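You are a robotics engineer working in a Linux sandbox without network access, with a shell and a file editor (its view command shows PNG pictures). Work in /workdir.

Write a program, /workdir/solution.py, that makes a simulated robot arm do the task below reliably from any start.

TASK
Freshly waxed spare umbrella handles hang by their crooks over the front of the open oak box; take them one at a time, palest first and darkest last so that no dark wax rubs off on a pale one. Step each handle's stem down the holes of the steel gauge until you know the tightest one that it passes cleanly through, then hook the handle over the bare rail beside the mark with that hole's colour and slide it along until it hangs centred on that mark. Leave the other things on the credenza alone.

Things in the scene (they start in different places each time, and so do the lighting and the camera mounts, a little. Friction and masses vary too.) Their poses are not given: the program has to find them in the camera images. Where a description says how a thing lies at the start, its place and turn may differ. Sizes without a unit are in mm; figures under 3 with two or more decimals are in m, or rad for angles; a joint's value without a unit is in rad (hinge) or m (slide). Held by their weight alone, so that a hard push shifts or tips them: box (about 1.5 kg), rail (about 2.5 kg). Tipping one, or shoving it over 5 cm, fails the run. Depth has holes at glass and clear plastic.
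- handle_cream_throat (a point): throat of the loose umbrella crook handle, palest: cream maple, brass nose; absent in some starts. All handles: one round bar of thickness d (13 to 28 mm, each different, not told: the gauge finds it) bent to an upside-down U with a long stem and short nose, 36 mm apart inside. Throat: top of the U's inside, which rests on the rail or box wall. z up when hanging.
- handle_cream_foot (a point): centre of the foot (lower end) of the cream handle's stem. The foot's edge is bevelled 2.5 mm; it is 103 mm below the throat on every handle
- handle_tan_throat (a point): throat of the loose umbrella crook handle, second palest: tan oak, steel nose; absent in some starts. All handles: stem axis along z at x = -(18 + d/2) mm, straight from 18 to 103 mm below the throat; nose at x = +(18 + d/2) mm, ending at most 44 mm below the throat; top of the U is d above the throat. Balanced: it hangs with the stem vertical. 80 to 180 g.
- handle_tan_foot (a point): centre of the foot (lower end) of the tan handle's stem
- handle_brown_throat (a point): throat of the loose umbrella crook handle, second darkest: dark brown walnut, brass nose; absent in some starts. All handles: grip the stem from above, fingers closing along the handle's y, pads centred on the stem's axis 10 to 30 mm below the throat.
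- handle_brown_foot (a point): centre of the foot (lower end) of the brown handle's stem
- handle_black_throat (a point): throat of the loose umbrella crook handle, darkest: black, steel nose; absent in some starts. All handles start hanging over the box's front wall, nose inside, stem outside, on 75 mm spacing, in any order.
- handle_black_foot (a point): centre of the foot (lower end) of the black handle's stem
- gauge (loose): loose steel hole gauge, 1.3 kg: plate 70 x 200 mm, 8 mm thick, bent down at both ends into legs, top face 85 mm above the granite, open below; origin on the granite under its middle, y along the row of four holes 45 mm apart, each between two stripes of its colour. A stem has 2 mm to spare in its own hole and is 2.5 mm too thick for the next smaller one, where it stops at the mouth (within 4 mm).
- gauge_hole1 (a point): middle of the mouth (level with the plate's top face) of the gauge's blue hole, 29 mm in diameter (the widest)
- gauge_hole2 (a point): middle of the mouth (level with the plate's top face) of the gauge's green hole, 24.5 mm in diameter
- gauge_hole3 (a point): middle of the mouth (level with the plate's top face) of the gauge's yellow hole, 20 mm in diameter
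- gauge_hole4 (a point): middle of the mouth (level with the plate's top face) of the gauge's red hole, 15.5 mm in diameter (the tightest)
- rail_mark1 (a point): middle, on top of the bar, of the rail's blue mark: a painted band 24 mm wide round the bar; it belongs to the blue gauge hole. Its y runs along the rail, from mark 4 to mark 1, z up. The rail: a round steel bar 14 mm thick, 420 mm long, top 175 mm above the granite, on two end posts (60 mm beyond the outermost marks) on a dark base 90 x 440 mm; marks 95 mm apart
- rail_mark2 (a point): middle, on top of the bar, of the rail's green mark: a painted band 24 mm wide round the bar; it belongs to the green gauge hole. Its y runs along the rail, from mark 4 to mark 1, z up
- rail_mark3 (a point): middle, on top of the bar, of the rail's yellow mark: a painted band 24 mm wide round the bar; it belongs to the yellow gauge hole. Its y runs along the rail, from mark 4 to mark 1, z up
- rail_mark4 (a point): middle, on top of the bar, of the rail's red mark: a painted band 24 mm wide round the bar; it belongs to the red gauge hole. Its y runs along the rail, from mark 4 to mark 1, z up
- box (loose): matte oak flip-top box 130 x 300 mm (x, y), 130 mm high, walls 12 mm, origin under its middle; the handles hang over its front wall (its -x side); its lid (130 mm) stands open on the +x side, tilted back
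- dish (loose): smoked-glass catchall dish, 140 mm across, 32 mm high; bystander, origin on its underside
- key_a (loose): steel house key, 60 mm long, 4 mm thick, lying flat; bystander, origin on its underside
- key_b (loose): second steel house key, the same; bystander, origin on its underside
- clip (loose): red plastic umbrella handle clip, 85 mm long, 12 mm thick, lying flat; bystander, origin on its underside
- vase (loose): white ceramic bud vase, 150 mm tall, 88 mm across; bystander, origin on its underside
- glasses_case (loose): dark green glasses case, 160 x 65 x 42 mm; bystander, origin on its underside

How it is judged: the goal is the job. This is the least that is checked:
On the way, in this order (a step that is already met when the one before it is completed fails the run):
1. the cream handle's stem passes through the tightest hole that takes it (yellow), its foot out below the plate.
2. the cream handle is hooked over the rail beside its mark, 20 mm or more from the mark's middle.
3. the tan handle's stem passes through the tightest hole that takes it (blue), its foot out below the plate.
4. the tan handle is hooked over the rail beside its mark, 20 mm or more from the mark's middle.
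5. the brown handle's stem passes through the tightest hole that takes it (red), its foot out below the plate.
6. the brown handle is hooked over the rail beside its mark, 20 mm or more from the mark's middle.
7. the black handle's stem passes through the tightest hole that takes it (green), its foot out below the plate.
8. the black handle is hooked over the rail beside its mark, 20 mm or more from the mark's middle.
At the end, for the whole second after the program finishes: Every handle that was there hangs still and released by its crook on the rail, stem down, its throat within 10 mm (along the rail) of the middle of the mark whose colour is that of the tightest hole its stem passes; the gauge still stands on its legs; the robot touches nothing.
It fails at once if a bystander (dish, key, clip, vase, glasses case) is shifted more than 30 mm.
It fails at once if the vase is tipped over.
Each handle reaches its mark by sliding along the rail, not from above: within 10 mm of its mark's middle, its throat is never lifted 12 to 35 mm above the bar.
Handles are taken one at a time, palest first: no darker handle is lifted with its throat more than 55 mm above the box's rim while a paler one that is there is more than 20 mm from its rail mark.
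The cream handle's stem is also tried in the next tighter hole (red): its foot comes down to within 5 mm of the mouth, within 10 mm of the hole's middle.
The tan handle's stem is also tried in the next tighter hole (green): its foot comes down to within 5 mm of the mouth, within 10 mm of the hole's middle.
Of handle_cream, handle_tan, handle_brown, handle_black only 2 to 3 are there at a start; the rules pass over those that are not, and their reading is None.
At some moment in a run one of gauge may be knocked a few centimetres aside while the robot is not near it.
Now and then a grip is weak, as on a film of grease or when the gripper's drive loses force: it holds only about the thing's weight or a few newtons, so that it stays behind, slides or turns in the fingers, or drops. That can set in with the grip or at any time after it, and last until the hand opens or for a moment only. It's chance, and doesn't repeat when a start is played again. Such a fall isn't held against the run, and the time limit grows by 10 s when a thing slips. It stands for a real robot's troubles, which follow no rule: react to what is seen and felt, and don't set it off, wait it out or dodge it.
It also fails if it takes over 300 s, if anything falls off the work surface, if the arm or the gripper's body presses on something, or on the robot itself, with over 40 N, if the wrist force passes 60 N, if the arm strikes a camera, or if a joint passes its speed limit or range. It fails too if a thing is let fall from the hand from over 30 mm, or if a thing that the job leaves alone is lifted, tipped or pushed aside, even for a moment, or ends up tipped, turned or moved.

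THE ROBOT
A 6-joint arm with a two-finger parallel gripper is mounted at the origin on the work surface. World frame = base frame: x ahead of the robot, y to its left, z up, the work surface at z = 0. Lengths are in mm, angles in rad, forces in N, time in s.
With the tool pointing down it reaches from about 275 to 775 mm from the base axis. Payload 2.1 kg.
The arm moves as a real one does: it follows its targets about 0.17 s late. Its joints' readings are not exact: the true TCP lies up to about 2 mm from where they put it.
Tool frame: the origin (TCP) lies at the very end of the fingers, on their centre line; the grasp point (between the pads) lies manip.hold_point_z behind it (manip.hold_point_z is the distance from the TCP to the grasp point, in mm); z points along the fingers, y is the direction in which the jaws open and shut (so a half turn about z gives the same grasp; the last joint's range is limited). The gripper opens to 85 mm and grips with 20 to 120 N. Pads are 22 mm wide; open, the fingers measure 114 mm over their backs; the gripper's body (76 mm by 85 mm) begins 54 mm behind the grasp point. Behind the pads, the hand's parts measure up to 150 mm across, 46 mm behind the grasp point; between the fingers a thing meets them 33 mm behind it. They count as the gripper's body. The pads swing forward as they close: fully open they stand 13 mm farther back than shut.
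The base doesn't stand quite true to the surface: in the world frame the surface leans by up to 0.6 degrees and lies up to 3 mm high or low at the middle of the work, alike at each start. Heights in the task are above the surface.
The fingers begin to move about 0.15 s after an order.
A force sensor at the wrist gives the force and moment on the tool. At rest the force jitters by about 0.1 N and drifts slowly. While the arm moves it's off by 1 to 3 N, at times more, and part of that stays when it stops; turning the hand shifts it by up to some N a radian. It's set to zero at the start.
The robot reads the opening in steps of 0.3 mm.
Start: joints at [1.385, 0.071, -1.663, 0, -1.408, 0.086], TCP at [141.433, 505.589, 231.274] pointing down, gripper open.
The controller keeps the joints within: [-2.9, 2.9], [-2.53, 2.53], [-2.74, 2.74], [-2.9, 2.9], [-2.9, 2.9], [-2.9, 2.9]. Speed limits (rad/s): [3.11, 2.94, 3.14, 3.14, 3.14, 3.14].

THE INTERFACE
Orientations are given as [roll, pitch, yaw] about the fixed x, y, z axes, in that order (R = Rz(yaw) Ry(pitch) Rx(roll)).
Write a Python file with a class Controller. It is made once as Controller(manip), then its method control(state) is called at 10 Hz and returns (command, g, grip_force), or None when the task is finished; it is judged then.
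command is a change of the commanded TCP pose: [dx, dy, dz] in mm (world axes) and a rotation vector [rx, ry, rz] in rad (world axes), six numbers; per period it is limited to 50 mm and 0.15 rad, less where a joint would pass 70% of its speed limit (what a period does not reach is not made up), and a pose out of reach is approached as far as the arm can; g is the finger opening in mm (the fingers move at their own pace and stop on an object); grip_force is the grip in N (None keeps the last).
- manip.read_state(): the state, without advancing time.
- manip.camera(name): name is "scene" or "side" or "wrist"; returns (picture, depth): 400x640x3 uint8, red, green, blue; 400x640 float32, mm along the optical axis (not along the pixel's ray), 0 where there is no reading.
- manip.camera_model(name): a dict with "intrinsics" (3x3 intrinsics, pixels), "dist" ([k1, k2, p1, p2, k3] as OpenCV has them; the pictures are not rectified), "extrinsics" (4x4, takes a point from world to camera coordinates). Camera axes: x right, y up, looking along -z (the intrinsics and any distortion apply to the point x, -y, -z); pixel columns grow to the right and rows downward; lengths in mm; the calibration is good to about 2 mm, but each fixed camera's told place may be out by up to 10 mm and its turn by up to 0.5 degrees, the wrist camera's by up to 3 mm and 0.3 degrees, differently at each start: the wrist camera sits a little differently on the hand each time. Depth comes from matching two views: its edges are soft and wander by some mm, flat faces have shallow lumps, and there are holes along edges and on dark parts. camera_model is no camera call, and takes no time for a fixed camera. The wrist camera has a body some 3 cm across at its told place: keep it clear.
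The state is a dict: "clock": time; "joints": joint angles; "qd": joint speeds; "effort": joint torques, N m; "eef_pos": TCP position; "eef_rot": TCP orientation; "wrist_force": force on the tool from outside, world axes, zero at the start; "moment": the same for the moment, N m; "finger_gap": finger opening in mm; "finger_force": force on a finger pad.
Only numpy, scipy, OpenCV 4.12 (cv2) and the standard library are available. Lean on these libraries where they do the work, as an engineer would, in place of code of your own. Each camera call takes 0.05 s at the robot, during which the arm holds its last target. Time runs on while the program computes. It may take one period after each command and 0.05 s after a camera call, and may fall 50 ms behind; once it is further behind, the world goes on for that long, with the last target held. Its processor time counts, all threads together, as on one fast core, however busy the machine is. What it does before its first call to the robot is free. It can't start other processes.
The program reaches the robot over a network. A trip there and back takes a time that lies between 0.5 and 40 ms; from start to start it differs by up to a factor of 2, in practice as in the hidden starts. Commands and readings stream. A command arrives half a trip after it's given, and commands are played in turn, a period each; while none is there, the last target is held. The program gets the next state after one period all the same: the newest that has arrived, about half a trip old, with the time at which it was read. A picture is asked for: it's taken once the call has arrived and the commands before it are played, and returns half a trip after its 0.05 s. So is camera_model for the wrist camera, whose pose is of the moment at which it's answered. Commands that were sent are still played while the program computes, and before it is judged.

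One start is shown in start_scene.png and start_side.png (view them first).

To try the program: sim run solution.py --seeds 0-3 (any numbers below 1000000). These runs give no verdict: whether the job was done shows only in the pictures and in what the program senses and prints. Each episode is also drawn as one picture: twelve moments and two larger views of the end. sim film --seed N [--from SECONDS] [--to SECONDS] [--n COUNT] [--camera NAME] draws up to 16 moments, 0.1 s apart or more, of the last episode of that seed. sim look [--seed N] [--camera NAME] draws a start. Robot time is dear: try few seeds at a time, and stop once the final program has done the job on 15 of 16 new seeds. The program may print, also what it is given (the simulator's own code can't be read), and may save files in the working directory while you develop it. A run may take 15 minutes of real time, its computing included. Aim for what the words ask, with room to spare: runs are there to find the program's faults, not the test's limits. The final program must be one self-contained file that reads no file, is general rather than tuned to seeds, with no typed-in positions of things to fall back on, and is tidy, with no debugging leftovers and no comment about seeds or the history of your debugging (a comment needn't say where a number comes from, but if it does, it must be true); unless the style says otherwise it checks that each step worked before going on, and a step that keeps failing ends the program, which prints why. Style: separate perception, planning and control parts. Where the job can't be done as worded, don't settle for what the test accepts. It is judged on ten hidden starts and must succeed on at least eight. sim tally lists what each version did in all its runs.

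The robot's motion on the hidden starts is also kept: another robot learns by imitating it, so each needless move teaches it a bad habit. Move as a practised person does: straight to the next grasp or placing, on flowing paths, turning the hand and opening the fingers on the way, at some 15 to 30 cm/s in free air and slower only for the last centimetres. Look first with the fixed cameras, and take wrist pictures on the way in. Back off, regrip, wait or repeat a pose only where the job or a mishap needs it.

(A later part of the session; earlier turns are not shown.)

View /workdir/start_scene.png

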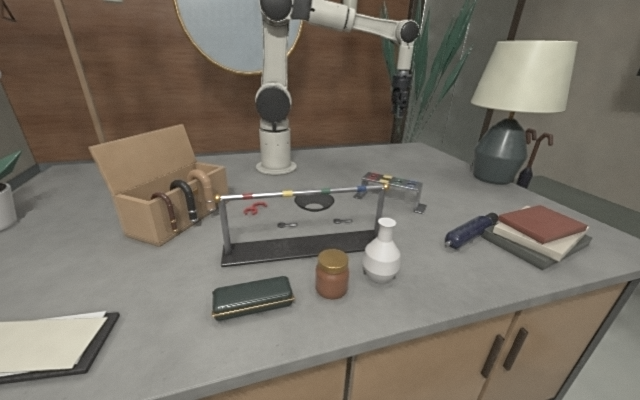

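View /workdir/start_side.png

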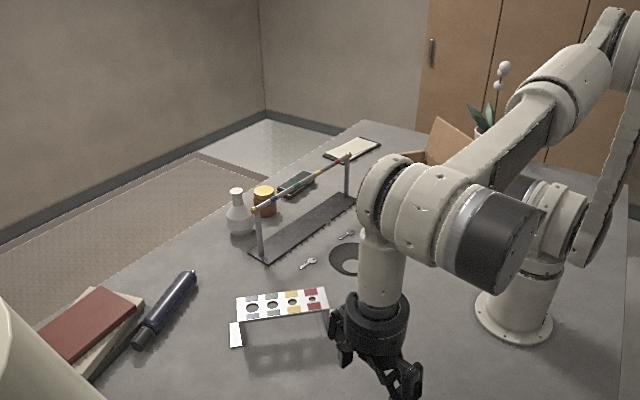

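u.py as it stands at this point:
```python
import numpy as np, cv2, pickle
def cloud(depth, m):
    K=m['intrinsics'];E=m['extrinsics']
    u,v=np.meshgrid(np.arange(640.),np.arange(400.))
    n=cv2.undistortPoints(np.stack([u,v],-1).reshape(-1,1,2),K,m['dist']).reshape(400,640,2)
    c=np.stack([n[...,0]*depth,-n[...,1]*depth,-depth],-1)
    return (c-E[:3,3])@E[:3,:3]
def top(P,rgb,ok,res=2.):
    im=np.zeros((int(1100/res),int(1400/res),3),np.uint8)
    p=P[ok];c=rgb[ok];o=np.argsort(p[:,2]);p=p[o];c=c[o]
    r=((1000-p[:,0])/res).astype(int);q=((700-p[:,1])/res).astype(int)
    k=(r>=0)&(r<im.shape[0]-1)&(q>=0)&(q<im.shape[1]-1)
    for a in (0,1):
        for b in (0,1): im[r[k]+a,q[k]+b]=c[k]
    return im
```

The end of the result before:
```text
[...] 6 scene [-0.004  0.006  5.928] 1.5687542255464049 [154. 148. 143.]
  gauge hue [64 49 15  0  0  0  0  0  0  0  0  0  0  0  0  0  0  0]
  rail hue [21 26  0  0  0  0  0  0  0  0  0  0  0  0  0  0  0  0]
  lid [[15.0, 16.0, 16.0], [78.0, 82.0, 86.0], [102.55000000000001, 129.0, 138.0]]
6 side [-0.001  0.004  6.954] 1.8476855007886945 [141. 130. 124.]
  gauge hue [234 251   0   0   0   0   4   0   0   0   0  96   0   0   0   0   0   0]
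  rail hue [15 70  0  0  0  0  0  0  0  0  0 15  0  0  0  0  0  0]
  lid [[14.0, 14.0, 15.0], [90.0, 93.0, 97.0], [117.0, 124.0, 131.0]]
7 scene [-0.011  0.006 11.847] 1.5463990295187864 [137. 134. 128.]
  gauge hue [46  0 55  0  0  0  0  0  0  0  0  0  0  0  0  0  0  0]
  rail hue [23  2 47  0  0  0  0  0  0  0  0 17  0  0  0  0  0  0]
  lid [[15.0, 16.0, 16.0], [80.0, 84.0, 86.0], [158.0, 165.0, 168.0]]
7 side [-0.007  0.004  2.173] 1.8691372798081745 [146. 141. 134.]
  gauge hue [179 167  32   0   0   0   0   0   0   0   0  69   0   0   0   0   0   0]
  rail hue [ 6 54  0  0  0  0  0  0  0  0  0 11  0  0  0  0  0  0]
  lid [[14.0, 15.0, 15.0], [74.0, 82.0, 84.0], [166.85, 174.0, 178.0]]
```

```bash
cd /workdir; cat > p0.py <<'E'
import cv2
import numpy as np
from scipy import ndimage, optimize
from scipy.spatial.transform import Rotation
cv2.setNumThreads(1)
def rays_for(m):
    u,v=np.meshgrid(np.arange(640.),np.arange(400.))
    n=cv2.undistortPoints(np.stack([u,v],-1).reshape(-1,1,2),m['intrinsics'],m['dist']).reshape(400,640,2)
    return np.dstack([n[...,0],-n[...,1],-np.ones((400,640))]).astype(np.float32)
def level(rgb,dep,m):
    T=np.linalg.inv(m['extrinsics']);P=(rays_for(m)*dep[...,None])@T[:3,:3].T+T[:3,3]
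    r=np.hypot(P[...,0],P[...,1]);ok=(dep>0)&(r>200)&(r<830)&(P[...,0]>0)
    p=P[ok&(abs(P[...,2])<30)][::10];c=np.array([0,0,np.median(p[:,2])]);A=np.c_[p[:,:2],np.ones(len(p))]
    for t in (15,8,4,4):
        k=abs(A@c-p[:,2])<t;c=np.linalg.lstsq(A[k],p[k,2],rcond=None)[0]
    P[...,2]-=P[...,:2]@c[:2]+c[2]
    return P[ok],rgb[ok]
def clusters(xy,cell,least):
    ij=((xy-xy.min(0))/cell).astype(int);g=np.zeros(ij.max(0)+1);np.add.at(g,tuple(ij.T),1)
    lab,n=ndimage.label(g>=least,np.ones((3,3)));l=lab[tuple(ij.T)]
    return sorted((np.flatnonzero(l==k) for k in range(1,n+1)),key=len,reverse=True)
def extent(xy):
    c=xy.mean(0);ax=np.linalg.svd(xy-c,full_matrices=False)[2];lo,hi=np.percentile((xy-c)@ax.T,[1,99],axis=0)
    return c+(lo+hi)/2@ax,ax[0],hi-lo
def coarse(views,tcp,v=False):
    P=np.vstack([level(*a,m)[0] for a,m in views]);P=P[np.hypot(*(P[:,:2]-tcp[:2]).T)+np.maximum(0,150-P[:,2])*9>120]
    p=P[(P[:,2]>195)&(P[:,2]<240)];p=p[clusters(p[:,:2],15,3)[0]];c,a,sz=extent(p[:,:2])
    n=np.array([a[1],-a[0]]);q=P[(P[:,2]>60)&(P[:,2]<135)][:,:2]-c;q=q[(abs(q@a)<150)&(abs(q@n)<170)]
    if np.mean(q@n)>0:n=-n
    box=np.r_[c-n*90,np.arctan2(n[1],n[0])]
    if v:print('box',box,sz,np.polyfit(p[:,2],(p[:,:2]-c)@n,1))
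    q=P[:,:2]-box[:2];P=P[(abs(q@a)>170)|(abs(q@n)>125)]
    p=P[(P[:,2]>160)&(P[:,2]<185)][:,:2];p=p[clusters(p,20,3)[0]];c,a,sz=extent(p);a=a*np.sign(a[1])
    rail=np.r_[c,np.arctan2(-a[0],a[1])]
    if v:print('rail',rail,sz)
    p=P[abs(P[:,2]-85)<7][:,:2];best=[]
    for k in clusters(p,12,4)[:6]:
        if len(k)>30:
            c,a,sz=extent(p[k]);best.append((abs(sz-[200,70]).sum(),*c,np.arctan2(-a[0],a[1])))
    best.sort()
    if v:print('gauge',np.array(best[:2]).ravel())
    return box,rail,np.array(best[0][1:])
E
cat > v3.py <<'E'
from p0 import *
import pickle
np.set_printoptions(precision=2,suppress=True,linewidth=200)
for i in range(8):
    d=pickle.load(open(f'data/s{i}.pkl','rb'));print(i);coarse([d['scene'],d['side']],d['state']['eef_pos'],True)
E
python3 v3.py
```

```text
0
box [ 492.43 -211.47   -1.64] [290.5   25.74] [  0.27 -60.37]
rail [687.32  32.47   0.12] [438.03  27.69]
gauge [ 12.49 436.48 185.82  -2.32 146.35 780.2  192.2    0.45]
1
box [ 499.54 -225.7    -1.46] [296.62  36.29] [  0.27 -65.91]
rail [627.02 118.66  -0.04] [406.52  24.01]
gauge [  7.63 385.45 283.54  -2.13 139.14 780.07 171.61  -2.25]
2
box [ 397.83 -285.63   -2.15] [284.35  22.95] [  0.21 -45.02]
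rail [649.89  20.09   0.04] [429.27  37.54]
gauge [ 28.63 369.79 406.99  -0.86 148.55 782.55  95.24  -2.91]
3
box [ 396.32 -257.69   -2.31] [277.88  18.64] [  0.27 -57.92]
rail [655.1   45.42   0.07] [434.4   27.34]
gauge [  5.73 390.99 320.93  -2.16 161.99 792.81 172.89   0.33]
4
box [ 429.17 -335.99   -2.59] [281.53  21.29] [  0.24 -53.32]
rail [677.26  -9.13   0.12] [428.49  26.2 ]
gauge [  7.45 381.74 345.81  -1.98 150.05 786.43 144.33  -2.29]
5
box [ 389.22 -379.25   -2.54] [284.36  19.09] [  0.26 -57.4 ]
rail [681.88 -50.37   0.1 ] [432.22  27.69]
gauge [  5.16 381.58 237.92  -2.6  147.35 788.57 157.13   0.45]
6
box [ 491.21 -375.25   -1.93] [298.03  22.5 ] [  0.25 -54.83]
rail [532.91  49.65   0.1 ] [438.65  27.93]
gauge [  2.19 557.63 371.14  -2.   160.48 802.83 130.14  -2.91]
7
box [ 490.88 -332.77   -2.25] [286.54  21.94] [  0.25 -56.35]
rail [601.87   7.58   0.1 ] [429.25  28.69]
gauge [ 11.63 520.21 359.14   2.81 151.83 779.28 -14.57  -2.37]
```

```bash
cd /workdir; cat p0.py > ex.py; cat >> ex.py <<'E'
import pickle,time
np.set_printoptions(precision=2,suppress=True,linewidth=200)
def U(a):return np.array([np.cos(a),np.sin(a)])
class Controller:
    def __init__(s,m):
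        s.m=m;s.g=s.run();s.log=[];s.pics=[];s.gap=55
    def control(s,st):
        s.st=st;r=next(s.g,None);s.log.append((st,s.c.copy()))
        if r is None:pickle.dump((s.log,s.pics,s.info),open('data/ex_%d.pkl'%s.info[0][0],'wb'))
        return r
    def go(s,xy,z,yaw,v=250,snap=()):
        a=s.c.copy();b=np.r_[xy,z,yaw];n=int(max(np.linalg.norm((b-a)[:3])/v*15,abs(b-a)[3]*13))+3
        for i in range(1,n+1):
            t=i/n;p=a+(b-a)*t*t*(3-2*t);d=p-s.c;s.c=p
            yield [*d[:3],0,0,d[3]],s.gap,60
            if i in snap:s.pic('mov')
    def wait(s,n):
        for i in range(n):yield [0]*6,s.gap,60
    def pic(s,tag):
        a=s.m.read_state();im=s.m.camera('wrist');b=s.m.read_state();m=s.m.camera_model('wrist');c=s.m.read_state()
        print(len(s.pics),tag,s.st['clock'],a['clock'],b['clock'],c['clock'],s.c,c['eef_pos'],c['joints'],c['wrist_force'])
        s.pics.append((tag,im,m,a,b,c))
    def run(s):
        s.c=np.r_[s.st['eef_pos'],s.st['eef_rot'][2]]
        box,rail,gauge=s.info=coarse([(s.m.camera(n),s.m.camera_model(n)) for n in ('scene','side')],s.c,True)
        s.gap=85;s.pic('start');s.gap=55
        def at(tag,*a,**k):
            yield from s.go(*a,**k);yield from s.wait(5);s.pic(tag)
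        yield from at('g',gauge[:2],230,.6)
        yield from at('g',gauge[:2],175,.6)
        yield from at('g',gauge[:2]+[60,-90],175,.6,snap=(3,6,8))
        w=box[:2]-U(box[2])*88
        yield from s.go(s.c[:2],250,.6)
        yield from at('b',w,260,box[2]+np.pi)
        yield from at('b',w,200,box[2]+np.pi)
        yield from at('b',w+U(box[2]+np.pi/2)*37,180,box[2]+np.pi)
        yield from at('b',w,260,box[2])
        yield from at('r',rail[:2]+U(rail[2])*30,260,rail[2])
        yield from at('r',rail[:2]+U(rail[2])*30,210,rail[2])
        yield from at('r',[790,0],210,rail[2],v=80)
E
sim run ex.py --seeds 4; ls data pics
```

```text
seed 4: ran (26.76 s, 0.09 s of it while the program computed)
  peaks (forces smoothed over 0.04 s; joint_speed as a share of its limit): {'wrist_N': 0.71, 'joint_speed': 0.34}
  printed:
    box [ 429.17 -335.99   -2.59] [281.53  21.29] [  0.24 -53.32]
    rail [677.26  -9.13   0.12] [428.49  26.2 ]
    gauge [  7.45 381.74 345.81  -1.98 150.05 786.43 144.33  -2.29]
    0 start 0.0 0.2083 0.2667 0.2667 [141.37 505.41 231.03   1.3 ] [141.37 505.41 231.04] [ 1.38  0.07 -1.66  0.   -1.41  0.09] [ 0.03  0.04 -0.09]
    1 g 2.7667 2.7667 2.825 2.8333 [381.74 345.81 230.     0.6 ] [381.61 346.19 230.29] [ 0.82  0.04 -1.69  0.   -1.4   0.22] [0.36 0.76 0.21]
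    2 g 3.9333 3.9333 3.9917 4.0 [381.74 345.81 175.     0.6 ] [381.86 346.06 175.45] [ 0.82  0.08 -1.77  0.   -1.29  0.22] [0.38 0.68 0.01]
    3 mov 4.3 4.3 4.3667 4.375 [397.3  322.48 175.     0.6 ] [391.02 331.99 174.67] [ 0.79  0.07 -1.78  0.   -1.29  0.19] [ 0.13  0.59 -0.33]
    4 mov 4.675 4.675 4.7333 4.7417 [426.19 279.14 175.     0.6 ] [417.43 292.93 175.27] [ 0.7   0.06 -1.78 -0.   -1.29  0.1 ] [ 1.41 -0.16  0.61]
    5 mov 4.9417 4.9417 5.0 5.0083 [439.68 258.9  175.     0.6 ] [433.8  267.62 175.26] [ 0.64  0.06 -1.79 -0.   -1.29  0.04] [-0.24  0.9  -0.43]
    6 g 5.6083 5.6083 5.6667 5.675 [441.74 255.81 175.     0.6 ] [441.72 256.15 175.26] [ 0.61  0.07 -1.78 -0.   -1.29  0.01] [0.26 0.46 0.32]
    7 b 10.375 10.375 10.4417 10.45 [ 503.92 -289.55  260.      0.56] [ 504.02 -289.23  260.34] [-0.44  0.22 -1.44 -0.   -1.48 -1.  ] [-0.19  0.67 -0.13]
    8 b 11.55 11.55 11.6083 11.6167 [ 503.92 -289.55  200.      0.56] [ 504.07 -289.39  200.42] [-0.44  0.25 -1.53  0.   -1.36 -1.  ] [-0.11  0.79  0.15]
    9 b 12.6167 12.6167 12.675 12.6833 [ 523.44 -320.98  180.      0.56] [ 523.59 -320.65  180.62] [-0.48  0.35 -1.44  0.   -1.35 -1.03] [ 0.56  0.8  -0.09]
    10 b 17.4833 17.4833 17.55 17.5583 [ 503.92 -289.55  260.     -2.59] [ 503.99 -289.36  260.21] [-0.44  0.22 -1.44  0.   -1.48  2.14] [1.34 0.37 0.17]
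    11 r 21.8583 21.8583 21.925 21.925 [707.05  -5.59 260.     0.12] [707.08  -5.51 260.32] [ 0.06  0.62 -0.93 -0.   -1.59 -0.06] [-0.1   1.07  0.49]
    12 r 23.025 23.025 23.0833 23.0917 [707.05  -5.59 210.     0.12] [707.16  -5.42 210.29] [ 0.06  0.62 -1.03 -0.   -1.49 -0.06] [0.18 0.68 0.29]
    13 r 25.3917 25.3917 25.45 25.4583 [790.     0.   210.     0.12] [790.04   0.17 210.48] [ 0.06  0.97 -0.51 -0.   -1.66 -0.06] [ 0.14  0.84 -0.26]
seed 4 drawn, picture: /workdir/pics/film_9_4.png
1 run
data:
ex_429.pkl
s0.pkl
s1.pkl
s2.pkl
s3.pkl
s4.pkl
s5.pkl
s6.pkl
s7.pkl

pics:
film_9_4.png
```

```bash
cd /workdir; cat > v4.py <<'E'
from u import *
log,pics,info=pickle.load(open('data/ex_429.pkl','rb'))
g=lambda L,n:np.vstack([np.hstack(L[i:i+n]) for i in range(0,len(L),n)])[...,::-1]
L=[];H=[]
for i in (1,2,4,7,8,9,10,11,12):
    _,(rgb,dep),m,*_=pics[i];P=cloud(dep,m)
    h=cv2.applyColorMap(np.clip(P[...,2]*1.2+20,0,255).astype(np.uint8),cv2.COLORMAP_JET);h[dep==0]=0
    L+=[rgb];H+=[h[...,::-1]]
cv2.imwrite('a.png',g(L,3));cv2.imwrite('b.png',g(H,3))
E
python3 v4.py
```

View /workdir/a.png

View /workdir/b.png

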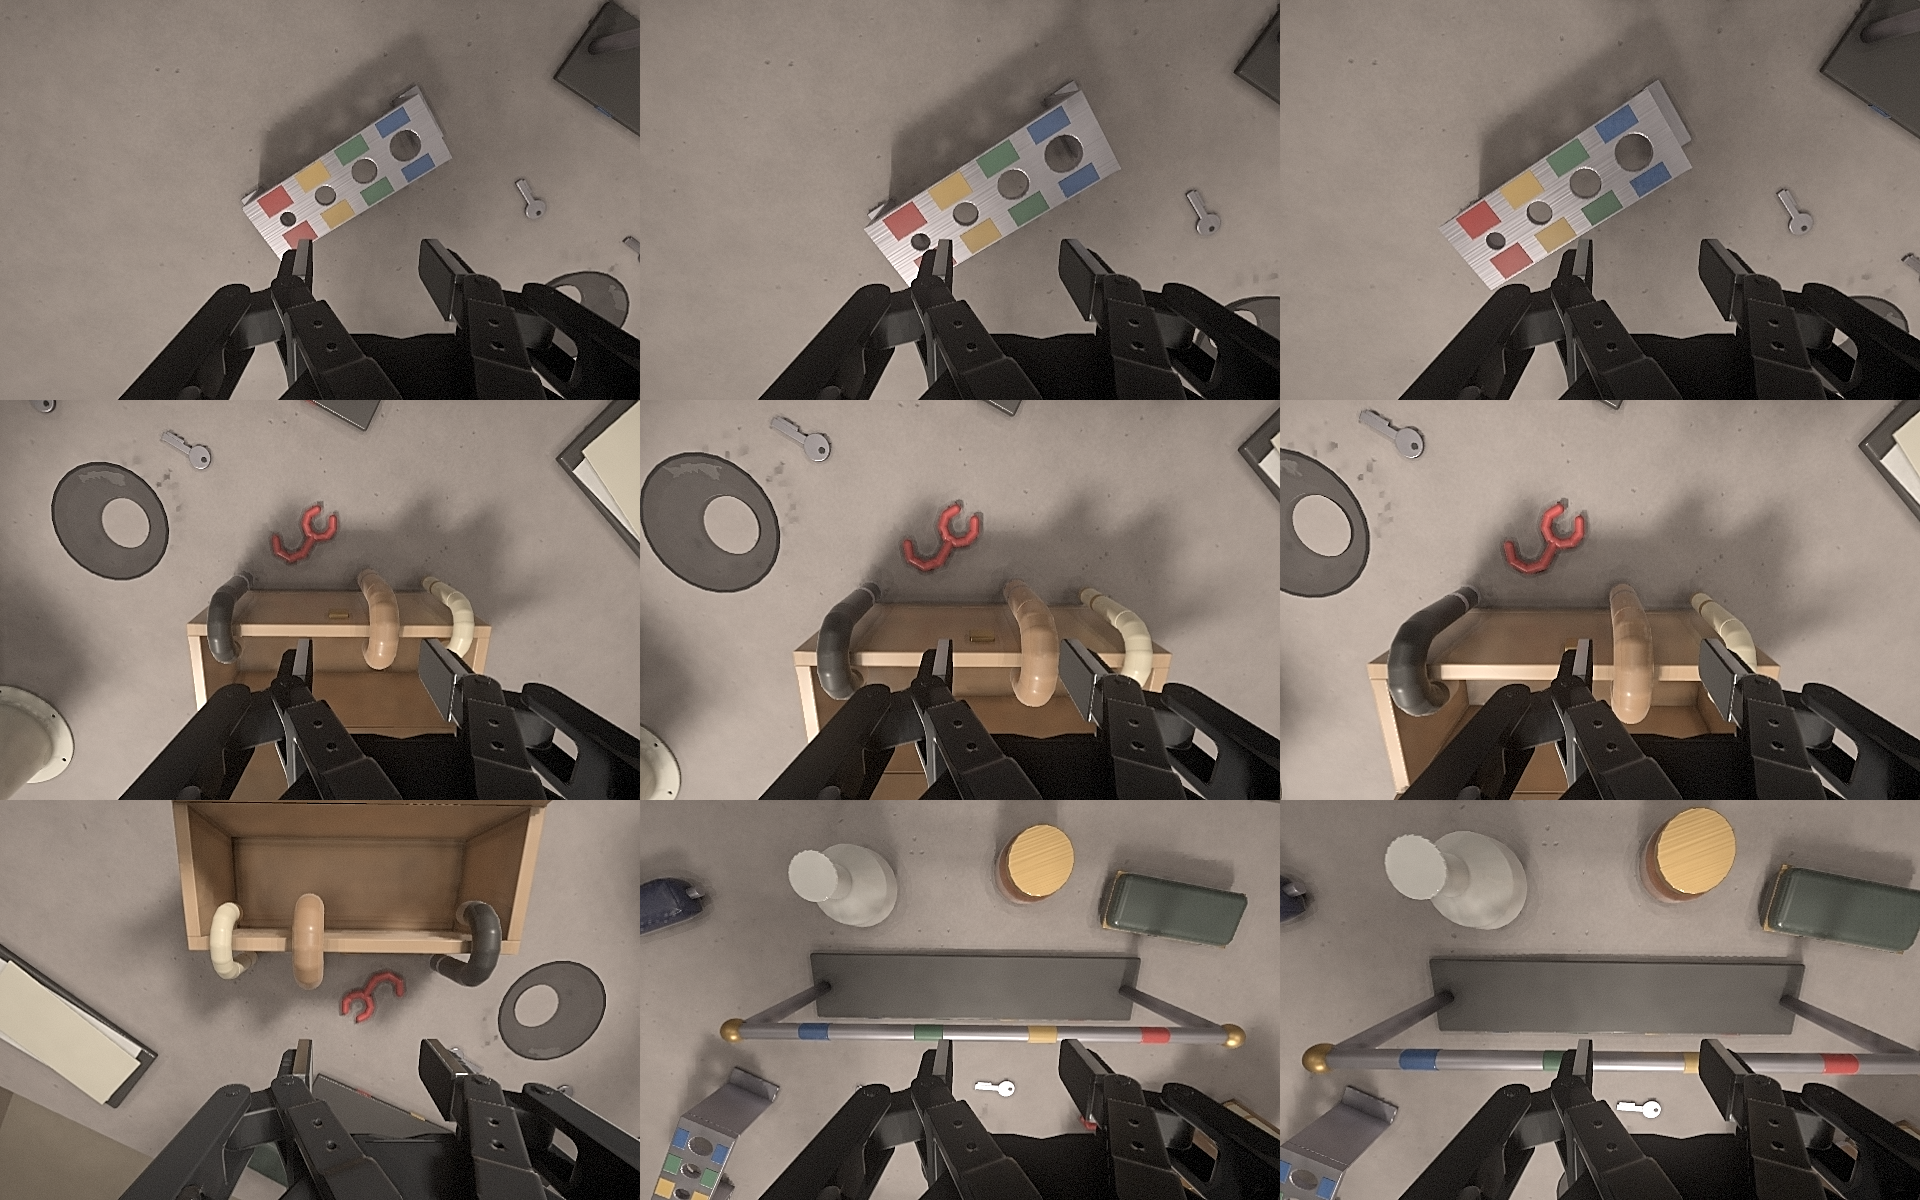

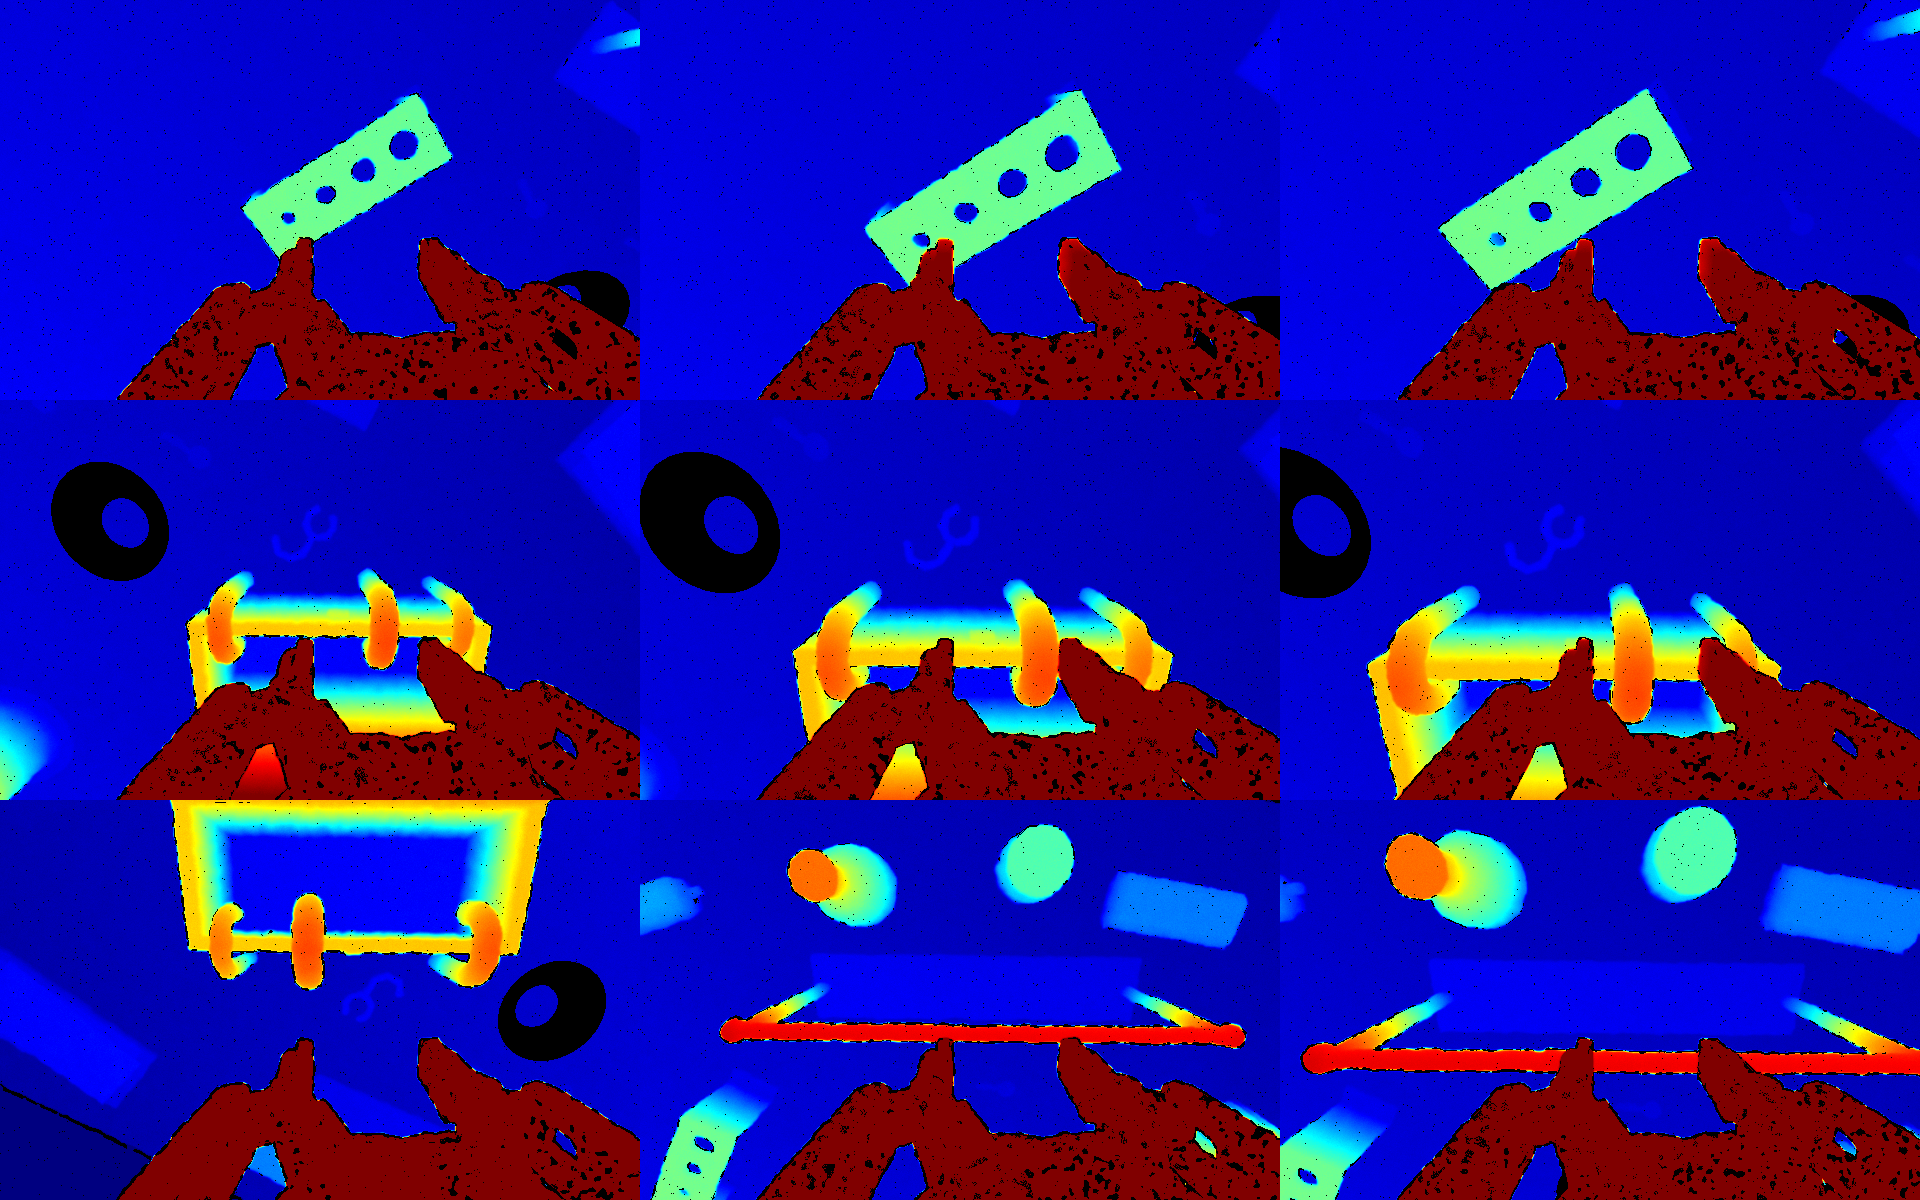

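```bash
cd /workdir; cat > v5.py <<'E'
from u import *
from p0 import *
np.set_printoptions(precision=2,suppress=True,linewidth=200)
log,pics,info=pickle.load(open('data/ex_429.pkl','rb'))
def proj(P,m):
    E=m['extrinsics'];c=(P@E[:3,:3].T+E[:3,3])*[1,-1,-1]
    return cv2.projectPoints(c.reshape(-1,3),np.zeros(3),np.zeros(3),m['intrinsics'],m['dist'])[0].reshape(*P.shape[:-1],2)
L=[]
for i in range(1,7):
    _,(rgb,dep),m,a,b,c_=pics[i];P=cloud(dep,m)
    t=P[(dep>0)&(abs(P[...,2])<12)];ct=np.linalg.lstsq(np.c_[t[:,:2]-[380,345],np.ones(len(t))],t[:,2],rcond=None)[0]
    k=(abs(P[...,2]-85)<10)&(dep>0);n,lab,st,_=cv2.connectedComponentsWithStats(k.astype(np.uint8));k=lab==1+st[1:,4].argmax()
    ke=cv2.erode(k.astype(np.uint8),np.ones((5,5)))>0;z=np.median(P[ke][:,2])
    (cx,cy),(w,h),an=cv2.minAreaRect(P[k][:,:2].astype(np.float32));an=np.radians(an+(90 if h>w else 0))
    u,v=np.meshgrid(np.arange(-110,110,.25),np.arange(-45,45,.25))
    W=np.dstack([cx+u*np.cos(an)-v*np.sin(an),cy+u*np.sin(an)+v*np.cos(an),u*0+z]);q=proj(W,m).astype(np.float32)
    im=cv2.remap(rgb,q[...,0],q[...,1],cv2.INTER_CUBIC);L.append(im)
    print(i,ct*[1000,1000,1],np.array([cx,cy,w,h,an,z,P[ke][:,2].std()]),a['eef_pos'],b['eef_pos'],c_['eef_pos'])
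    lab=cv2.cvtColor(im,cv2.COLOR_RGB2Lab).astype(float);ch=lab[...,1:]-np.median(lab[...,1:],(0,1));s=(np.linalg.norm(ch,axis=2)>12).astype(np.uint8)
    n,l,st,ce=cv2.connectedComponentsWithStats(s)
    for j in np.argsort(ce[:,0]):
        if j and st[j,4]>2000 and i in(2,3,4,6):print('   ',ce[j]/4-[110,45],st[j,2:4]/4,st[j,4]/16,np.median(ch[l==j],0),W[l==j].mean(0))
cv2.imwrite('a.png',np.vstack([np.hstack(L[i:i+2]) for i in (0,2,4)])[...,::-1])
def sdf(q,d):
    R=18+d/2;x,y,z=q[:,0],q[:,1],q[:,2]+18
    r=np.where(z>0,np.hypot(x,z)-R,abs(x)-R);return np.hypot(r,y)-d/2
box=info[0];ux=np.array([np.cos(box[2]),np.sin(box[2])]);uy=np.array([-ux[1],ux[0]])
for y,d in((-112,22.5),(37,27),(112,18)):
  for i in (7,8,9,10):
    _,(rgb,dep),m,a,b,c_=pics[i];P=cloud(dep,m)
    ok=(dep>0)&(cv2.dilate(dep,np.ones((3,3)))-cv2.erode(dep,np.ones((3,3)))<10);P=P[ok]
    for free in (0,1):
      x=np.r_[box[:2]-59*ux+y*uy,130,0,0,box[2],d]
      f=lambda x,P:sdf((P-x[:3])@Rotation.from_euler('xyz',x[3:6]).as_matrix(),x[6] if free else d)
      for t in (10,5,3,3):
        q=(P-x[:3])@Rotation.from_euler('xyz',x[3:6]).as_matrix()
        p=P[(abs(f(x,P))<t)&((q[:,2]>5)|((q[:,0]<-16)&(q[:,2]>-95)))]
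        r=optimize.least_squares(f,x,args=(p,),loss='soft_l1',f_scale=.5);x=r.x
      print(d,i,len(p),x[:3],np.degrees(x[3:6]),x[6:],r.fun.std().round(2),x[:3]+Rotation.from_euler('xyz',x[3:6]).apply([-18-x[6]/2,0,-103]))
E
python3 v5.py
```

View /workdir/a.png

```text
1 [-10.03   2.9    1.29] [382.73 347.85  73.79 206.98   2.75  86.11   1.03] [381.55 346.25 230.32] [381.61 346.19 230.29] [381.61 346.19 230.29]
2 [-11.17   3.22   1.17] [382.89 347.66  74.74 208.77   2.75  86.15   0.99] [381.88 346.09 175.5 ] [381.86 346.07 175.46] [381.86 346.06 175.45]
    [-68.78  22.88] [29.25 15.  ] 409.9375 [ -2. -17.] [437.57 300.08  86.15]
    [-68.67 -27.53] [29.25 15.  ] 416.75 [ -2. -17.] [456.87 346.66  86.15]
    [-23.87 -26.55] [27.25 15.25] 390.75 [-14.   4.] [415.13 362.99  86.15]
    [-22.51  21.49] [25.5 13. ] 209.3125 [-12.   4.] [395.39 319.16  86.15]
    [ 21.26 -25.31] [30.75 20.75] 613.0 [ 2. 26.] [373.   379.2   86.15]
    [21.31 20.87] [29.75 19.75] 567.9375 [ 2. 22.] [355.19 336.6   86.15]
    [ 66.71 -24.25] [30.75 22.25] 665.125 [23. 11.] [330.64 395.72  86.15]
3 [-10.64   3.38   1.42] [386.23 342.96  74.13 208.99   2.75  86.33   1.01] [386.45 338.73 174.53] [390.47 332.79 174.64] [391.02 331.99 174.67]
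    [-69.31  23.22] [29.25 14.75] 408.875 [ -2. -17.] [441.26 294.84  86.33]
    [-69.21 -27.23] [29.25 15.  ] 424.125 [ -2. -18.] [460.59 341.44  86.33]
    [-24.39 -26.19] [27.5 15.5] 390.3125 [-14.   4.] [418.82 357.74  86.33]
    [-23.37  21.62] [25.75 13.  ] 195.25 [-12.   4.] [399.48 314.01  86.33]
    [20.78 21.17] [29.5  19.75] 562.125 [ 2. 22.] [358.9  331.42  86.33]
    [ 20.84 -24.98] [30.5 20.5] 611.0625 [ 2. 26.] [376.61 374.03  86.33]
    [ 66.28 -23.97] [30.75 22.5 ] 665.1875 [24. 11.] [334.28 390.59  86.33]
    [70.81 14.94] [30.  17.5] 251.0 [15.  7.] [315.13 356.42  86.33]
4 [-8.68  3.19  1.64] [386.78 340.86  73.58 209.4    2.74  86.4    1.02] [411.07 302.41 175.23] [416.65 294.09 175.27] [417.43 292.93 175.27]
    [-71.2   22.95] [29.75 15.5 ] 437.875 [ -2. -18.] [443.47 292.06  86.4 ]
    [-70.91 -27.39] [30.  15.5] 453.3125 [ -2. -20.] [462.76 338.56  86.4 ]
    [-26.12 -26.35] [27.5  15.25] 391.6875 [-14.   3.] [421.09 354.99  86.4 ]
    [19.22 21.07] [29.75 19.25] 547.75 [ 2. 20.] [360.89 328.91  86.4 ]
    [ 19.35 -25.07] [30.5  20.25] 601.6875 [ 2. 25.] [378.69 371.47  86.4 ]
    [64.81 20.09] [30.5 22.5] 658.4375 [22.  9.] [319.26 347.52  86.4 ]
    [ 64.87 -23.89] [31. 23.] 688.375 [28. 13.] [336.29 388.07  86.4 ]
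5 [-7.13  3.04  1.73] [383.3  345.33  73.1  210.18   2.74  86.42   1.02] [429.95 273.77 175.27] [433.34 268.37 175.27] [433.8  267.62 175.26]
6 [-6.23  2.96  1.77] [380.63 351.52  72.95 210.35   2.75  86.49   1.03] [441.66 256.22 175.25] [441.71 256.15 175.25] [441.72 256.15 175.26]
    [-72.86  24.91] [29.75 15.5 ] 435.5 [ -2. -18.] [438.31 300.52  86.49]
    [-72.7  -25.45] [30.5  15.75] 460.125 [ -2. -22.] [457.53 347.07  86.49]
    [-27.45 -24.71] [27.75 15.5 ] 396.75 [-14.   3.] [415.47 363.78  86.49]
    [ 17.89 -23.55] [31.   20.75] 617.0 [ 2. 27.] [373.17 380.14  86.49]
    [17.99 22.63] [30.25 19.5 ] 569.375 [ 2. 23.] [355.32 337.55  86.49]
    [ 63.54 -22.58] [31.75 23.25] 713.5625 [32. 15.] [330.66 396.8   86.49]
    [63.65 21.43] [31.5 23. ] 696.3125 [28. 12.] [313.64 356.21  86.49]
22.5 7 1566 [ 406.97 -208.85  129.6 ] [  -1.35   -0.18 -149.14] [22.5] 0.65 [ 430.56 -191.94   26.53]
22.5 7 1564 [ 407.18 -208.88  129.95] [  -1.17   -0.16 -149.02] [22.16] 0.65 [ 430.79 -192.25   26.89]
22.5 8 1252 [ 425.51 -206.84  137.78] [   0.76   -0.37 -157.68] [22.5] 1.38 [ 452.47 -197.24   34.6 ]
22.5 8 1434 [ 424.64 -209.11  130.95] [  -5.49    1.44 -164.97] [27.72] 1.41 [ 455.34 -190.65   29.26]
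22.5 9 4141 [ 407.78 -208.56  129.76] [  -0.41    0.06 -147.39] [22.5] 0.6 [ 432.11 -192.11   26.79]
22.5 9 2079 [ 423.34 -210.01  130.08] [  -2.33    0.86 -167.64] [26.66] 1.47 [ 454.55 -198.88   27.65]
22.5 10 2202 [ 406.01 -209.49  129.41] [  -1.14   -0.23 -148.23] [22.5] 0.65 [ 429.45 -192.58   26.32]
22.5 10 2188 [ 406.03 -209.72  130.09] [  -1.1     0.03 -148.39] [21.89] 0.65 [ 429.69 -192.83   27.13]
27 7 1816 [ 487.64 -341.63  127.91] [   0.52    0.13 -147.97] [27.] 0.63 [ 515.03 -325.59   24.98]
27 7 1816 [ 487.76 -341.04  128.89] [  -0.72    0.09 -148.55] [26.09] 0.62 [ 513.71 -323.65   25.95]
27 8 3415 [ 487.39 -341.14  128.11] [  -1.08    0.24 -149.2 ] [27.] 0.56 [ 513.82 -323.12   25.26]
27 8 3415 [ 487.41 -341.09  128.21] [  -1.15    0.27 -149.25] [26.91] 0.56 [ 513.8  -322.99   25.38]
27 9 3854 [ 487.63 -340.95  128.3 ] [  -1.35   -0.27 -149.37] [27.] 0.54 [ 513.09 -323.06   25.19]
27 9 3854 [ 487.76 -340.71  128.87] [  -1.7     0.01 -149.66] [26.47] 0.53 [ 513.18 -322.28   25.92]
27 10 1552 [ 493.48 -337.1   125.64] [  -1.63  -29.6  -147.53] [27.] 0.69 [ 472.11 -347.22   20.56]
27 10 1525 [ 493.86 -337.04  125.41] [  -0.87  -30.84 -147.72] [27.02] 0.69 [ 471.26 -349.45   20.83]
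18 7 1178 [ 525.9  -407.6   127.21] [   0.28    2.27 -151.73] [18.] 0.66 [ 553.49 -393.34   25.36]
18 7 1173 [ 526.17 -406.99  128.38] [   0.08    2.57 -151.75] [16.78] 0.65 [ 553.54 -392.45   26.67]
18 8 2026 [ 526.85 -406.74  127.22] [  -1.18    0.19 -154.23] [18.] 0.66 [ 550.55 -392.95   24.33]
18 8 2008 [ 527.29 -406.21  128.48] [  -1.22    0.55 -153.55] [16.64] 0.64 [ 550.76 -392.09   25.76]
18 9 829 [ 551.56 -405.08  135.93] [  1.29   0.9  -91.11] [18.] 1.27 [ 554.43 -376.51   33.39]
18 9 2417 [ 597.26 -418.58   93.05] [ -39.76    1.76 -106.62] [3018.11] 1.46 [ 971.4  1065.16   60.83]
18 10 1159 [ 525.95 -407.31  126.99] [   0.54   -0.61 -151.92] [18.] 0.66 [ 549.26 -395.97   23.71]
18 10 1154 [ 525.87 -407.28  127.32] [   0.5    -0.44 -151.81] [17.71] 0.66 [ 549.26 -395.76   24.12]
```

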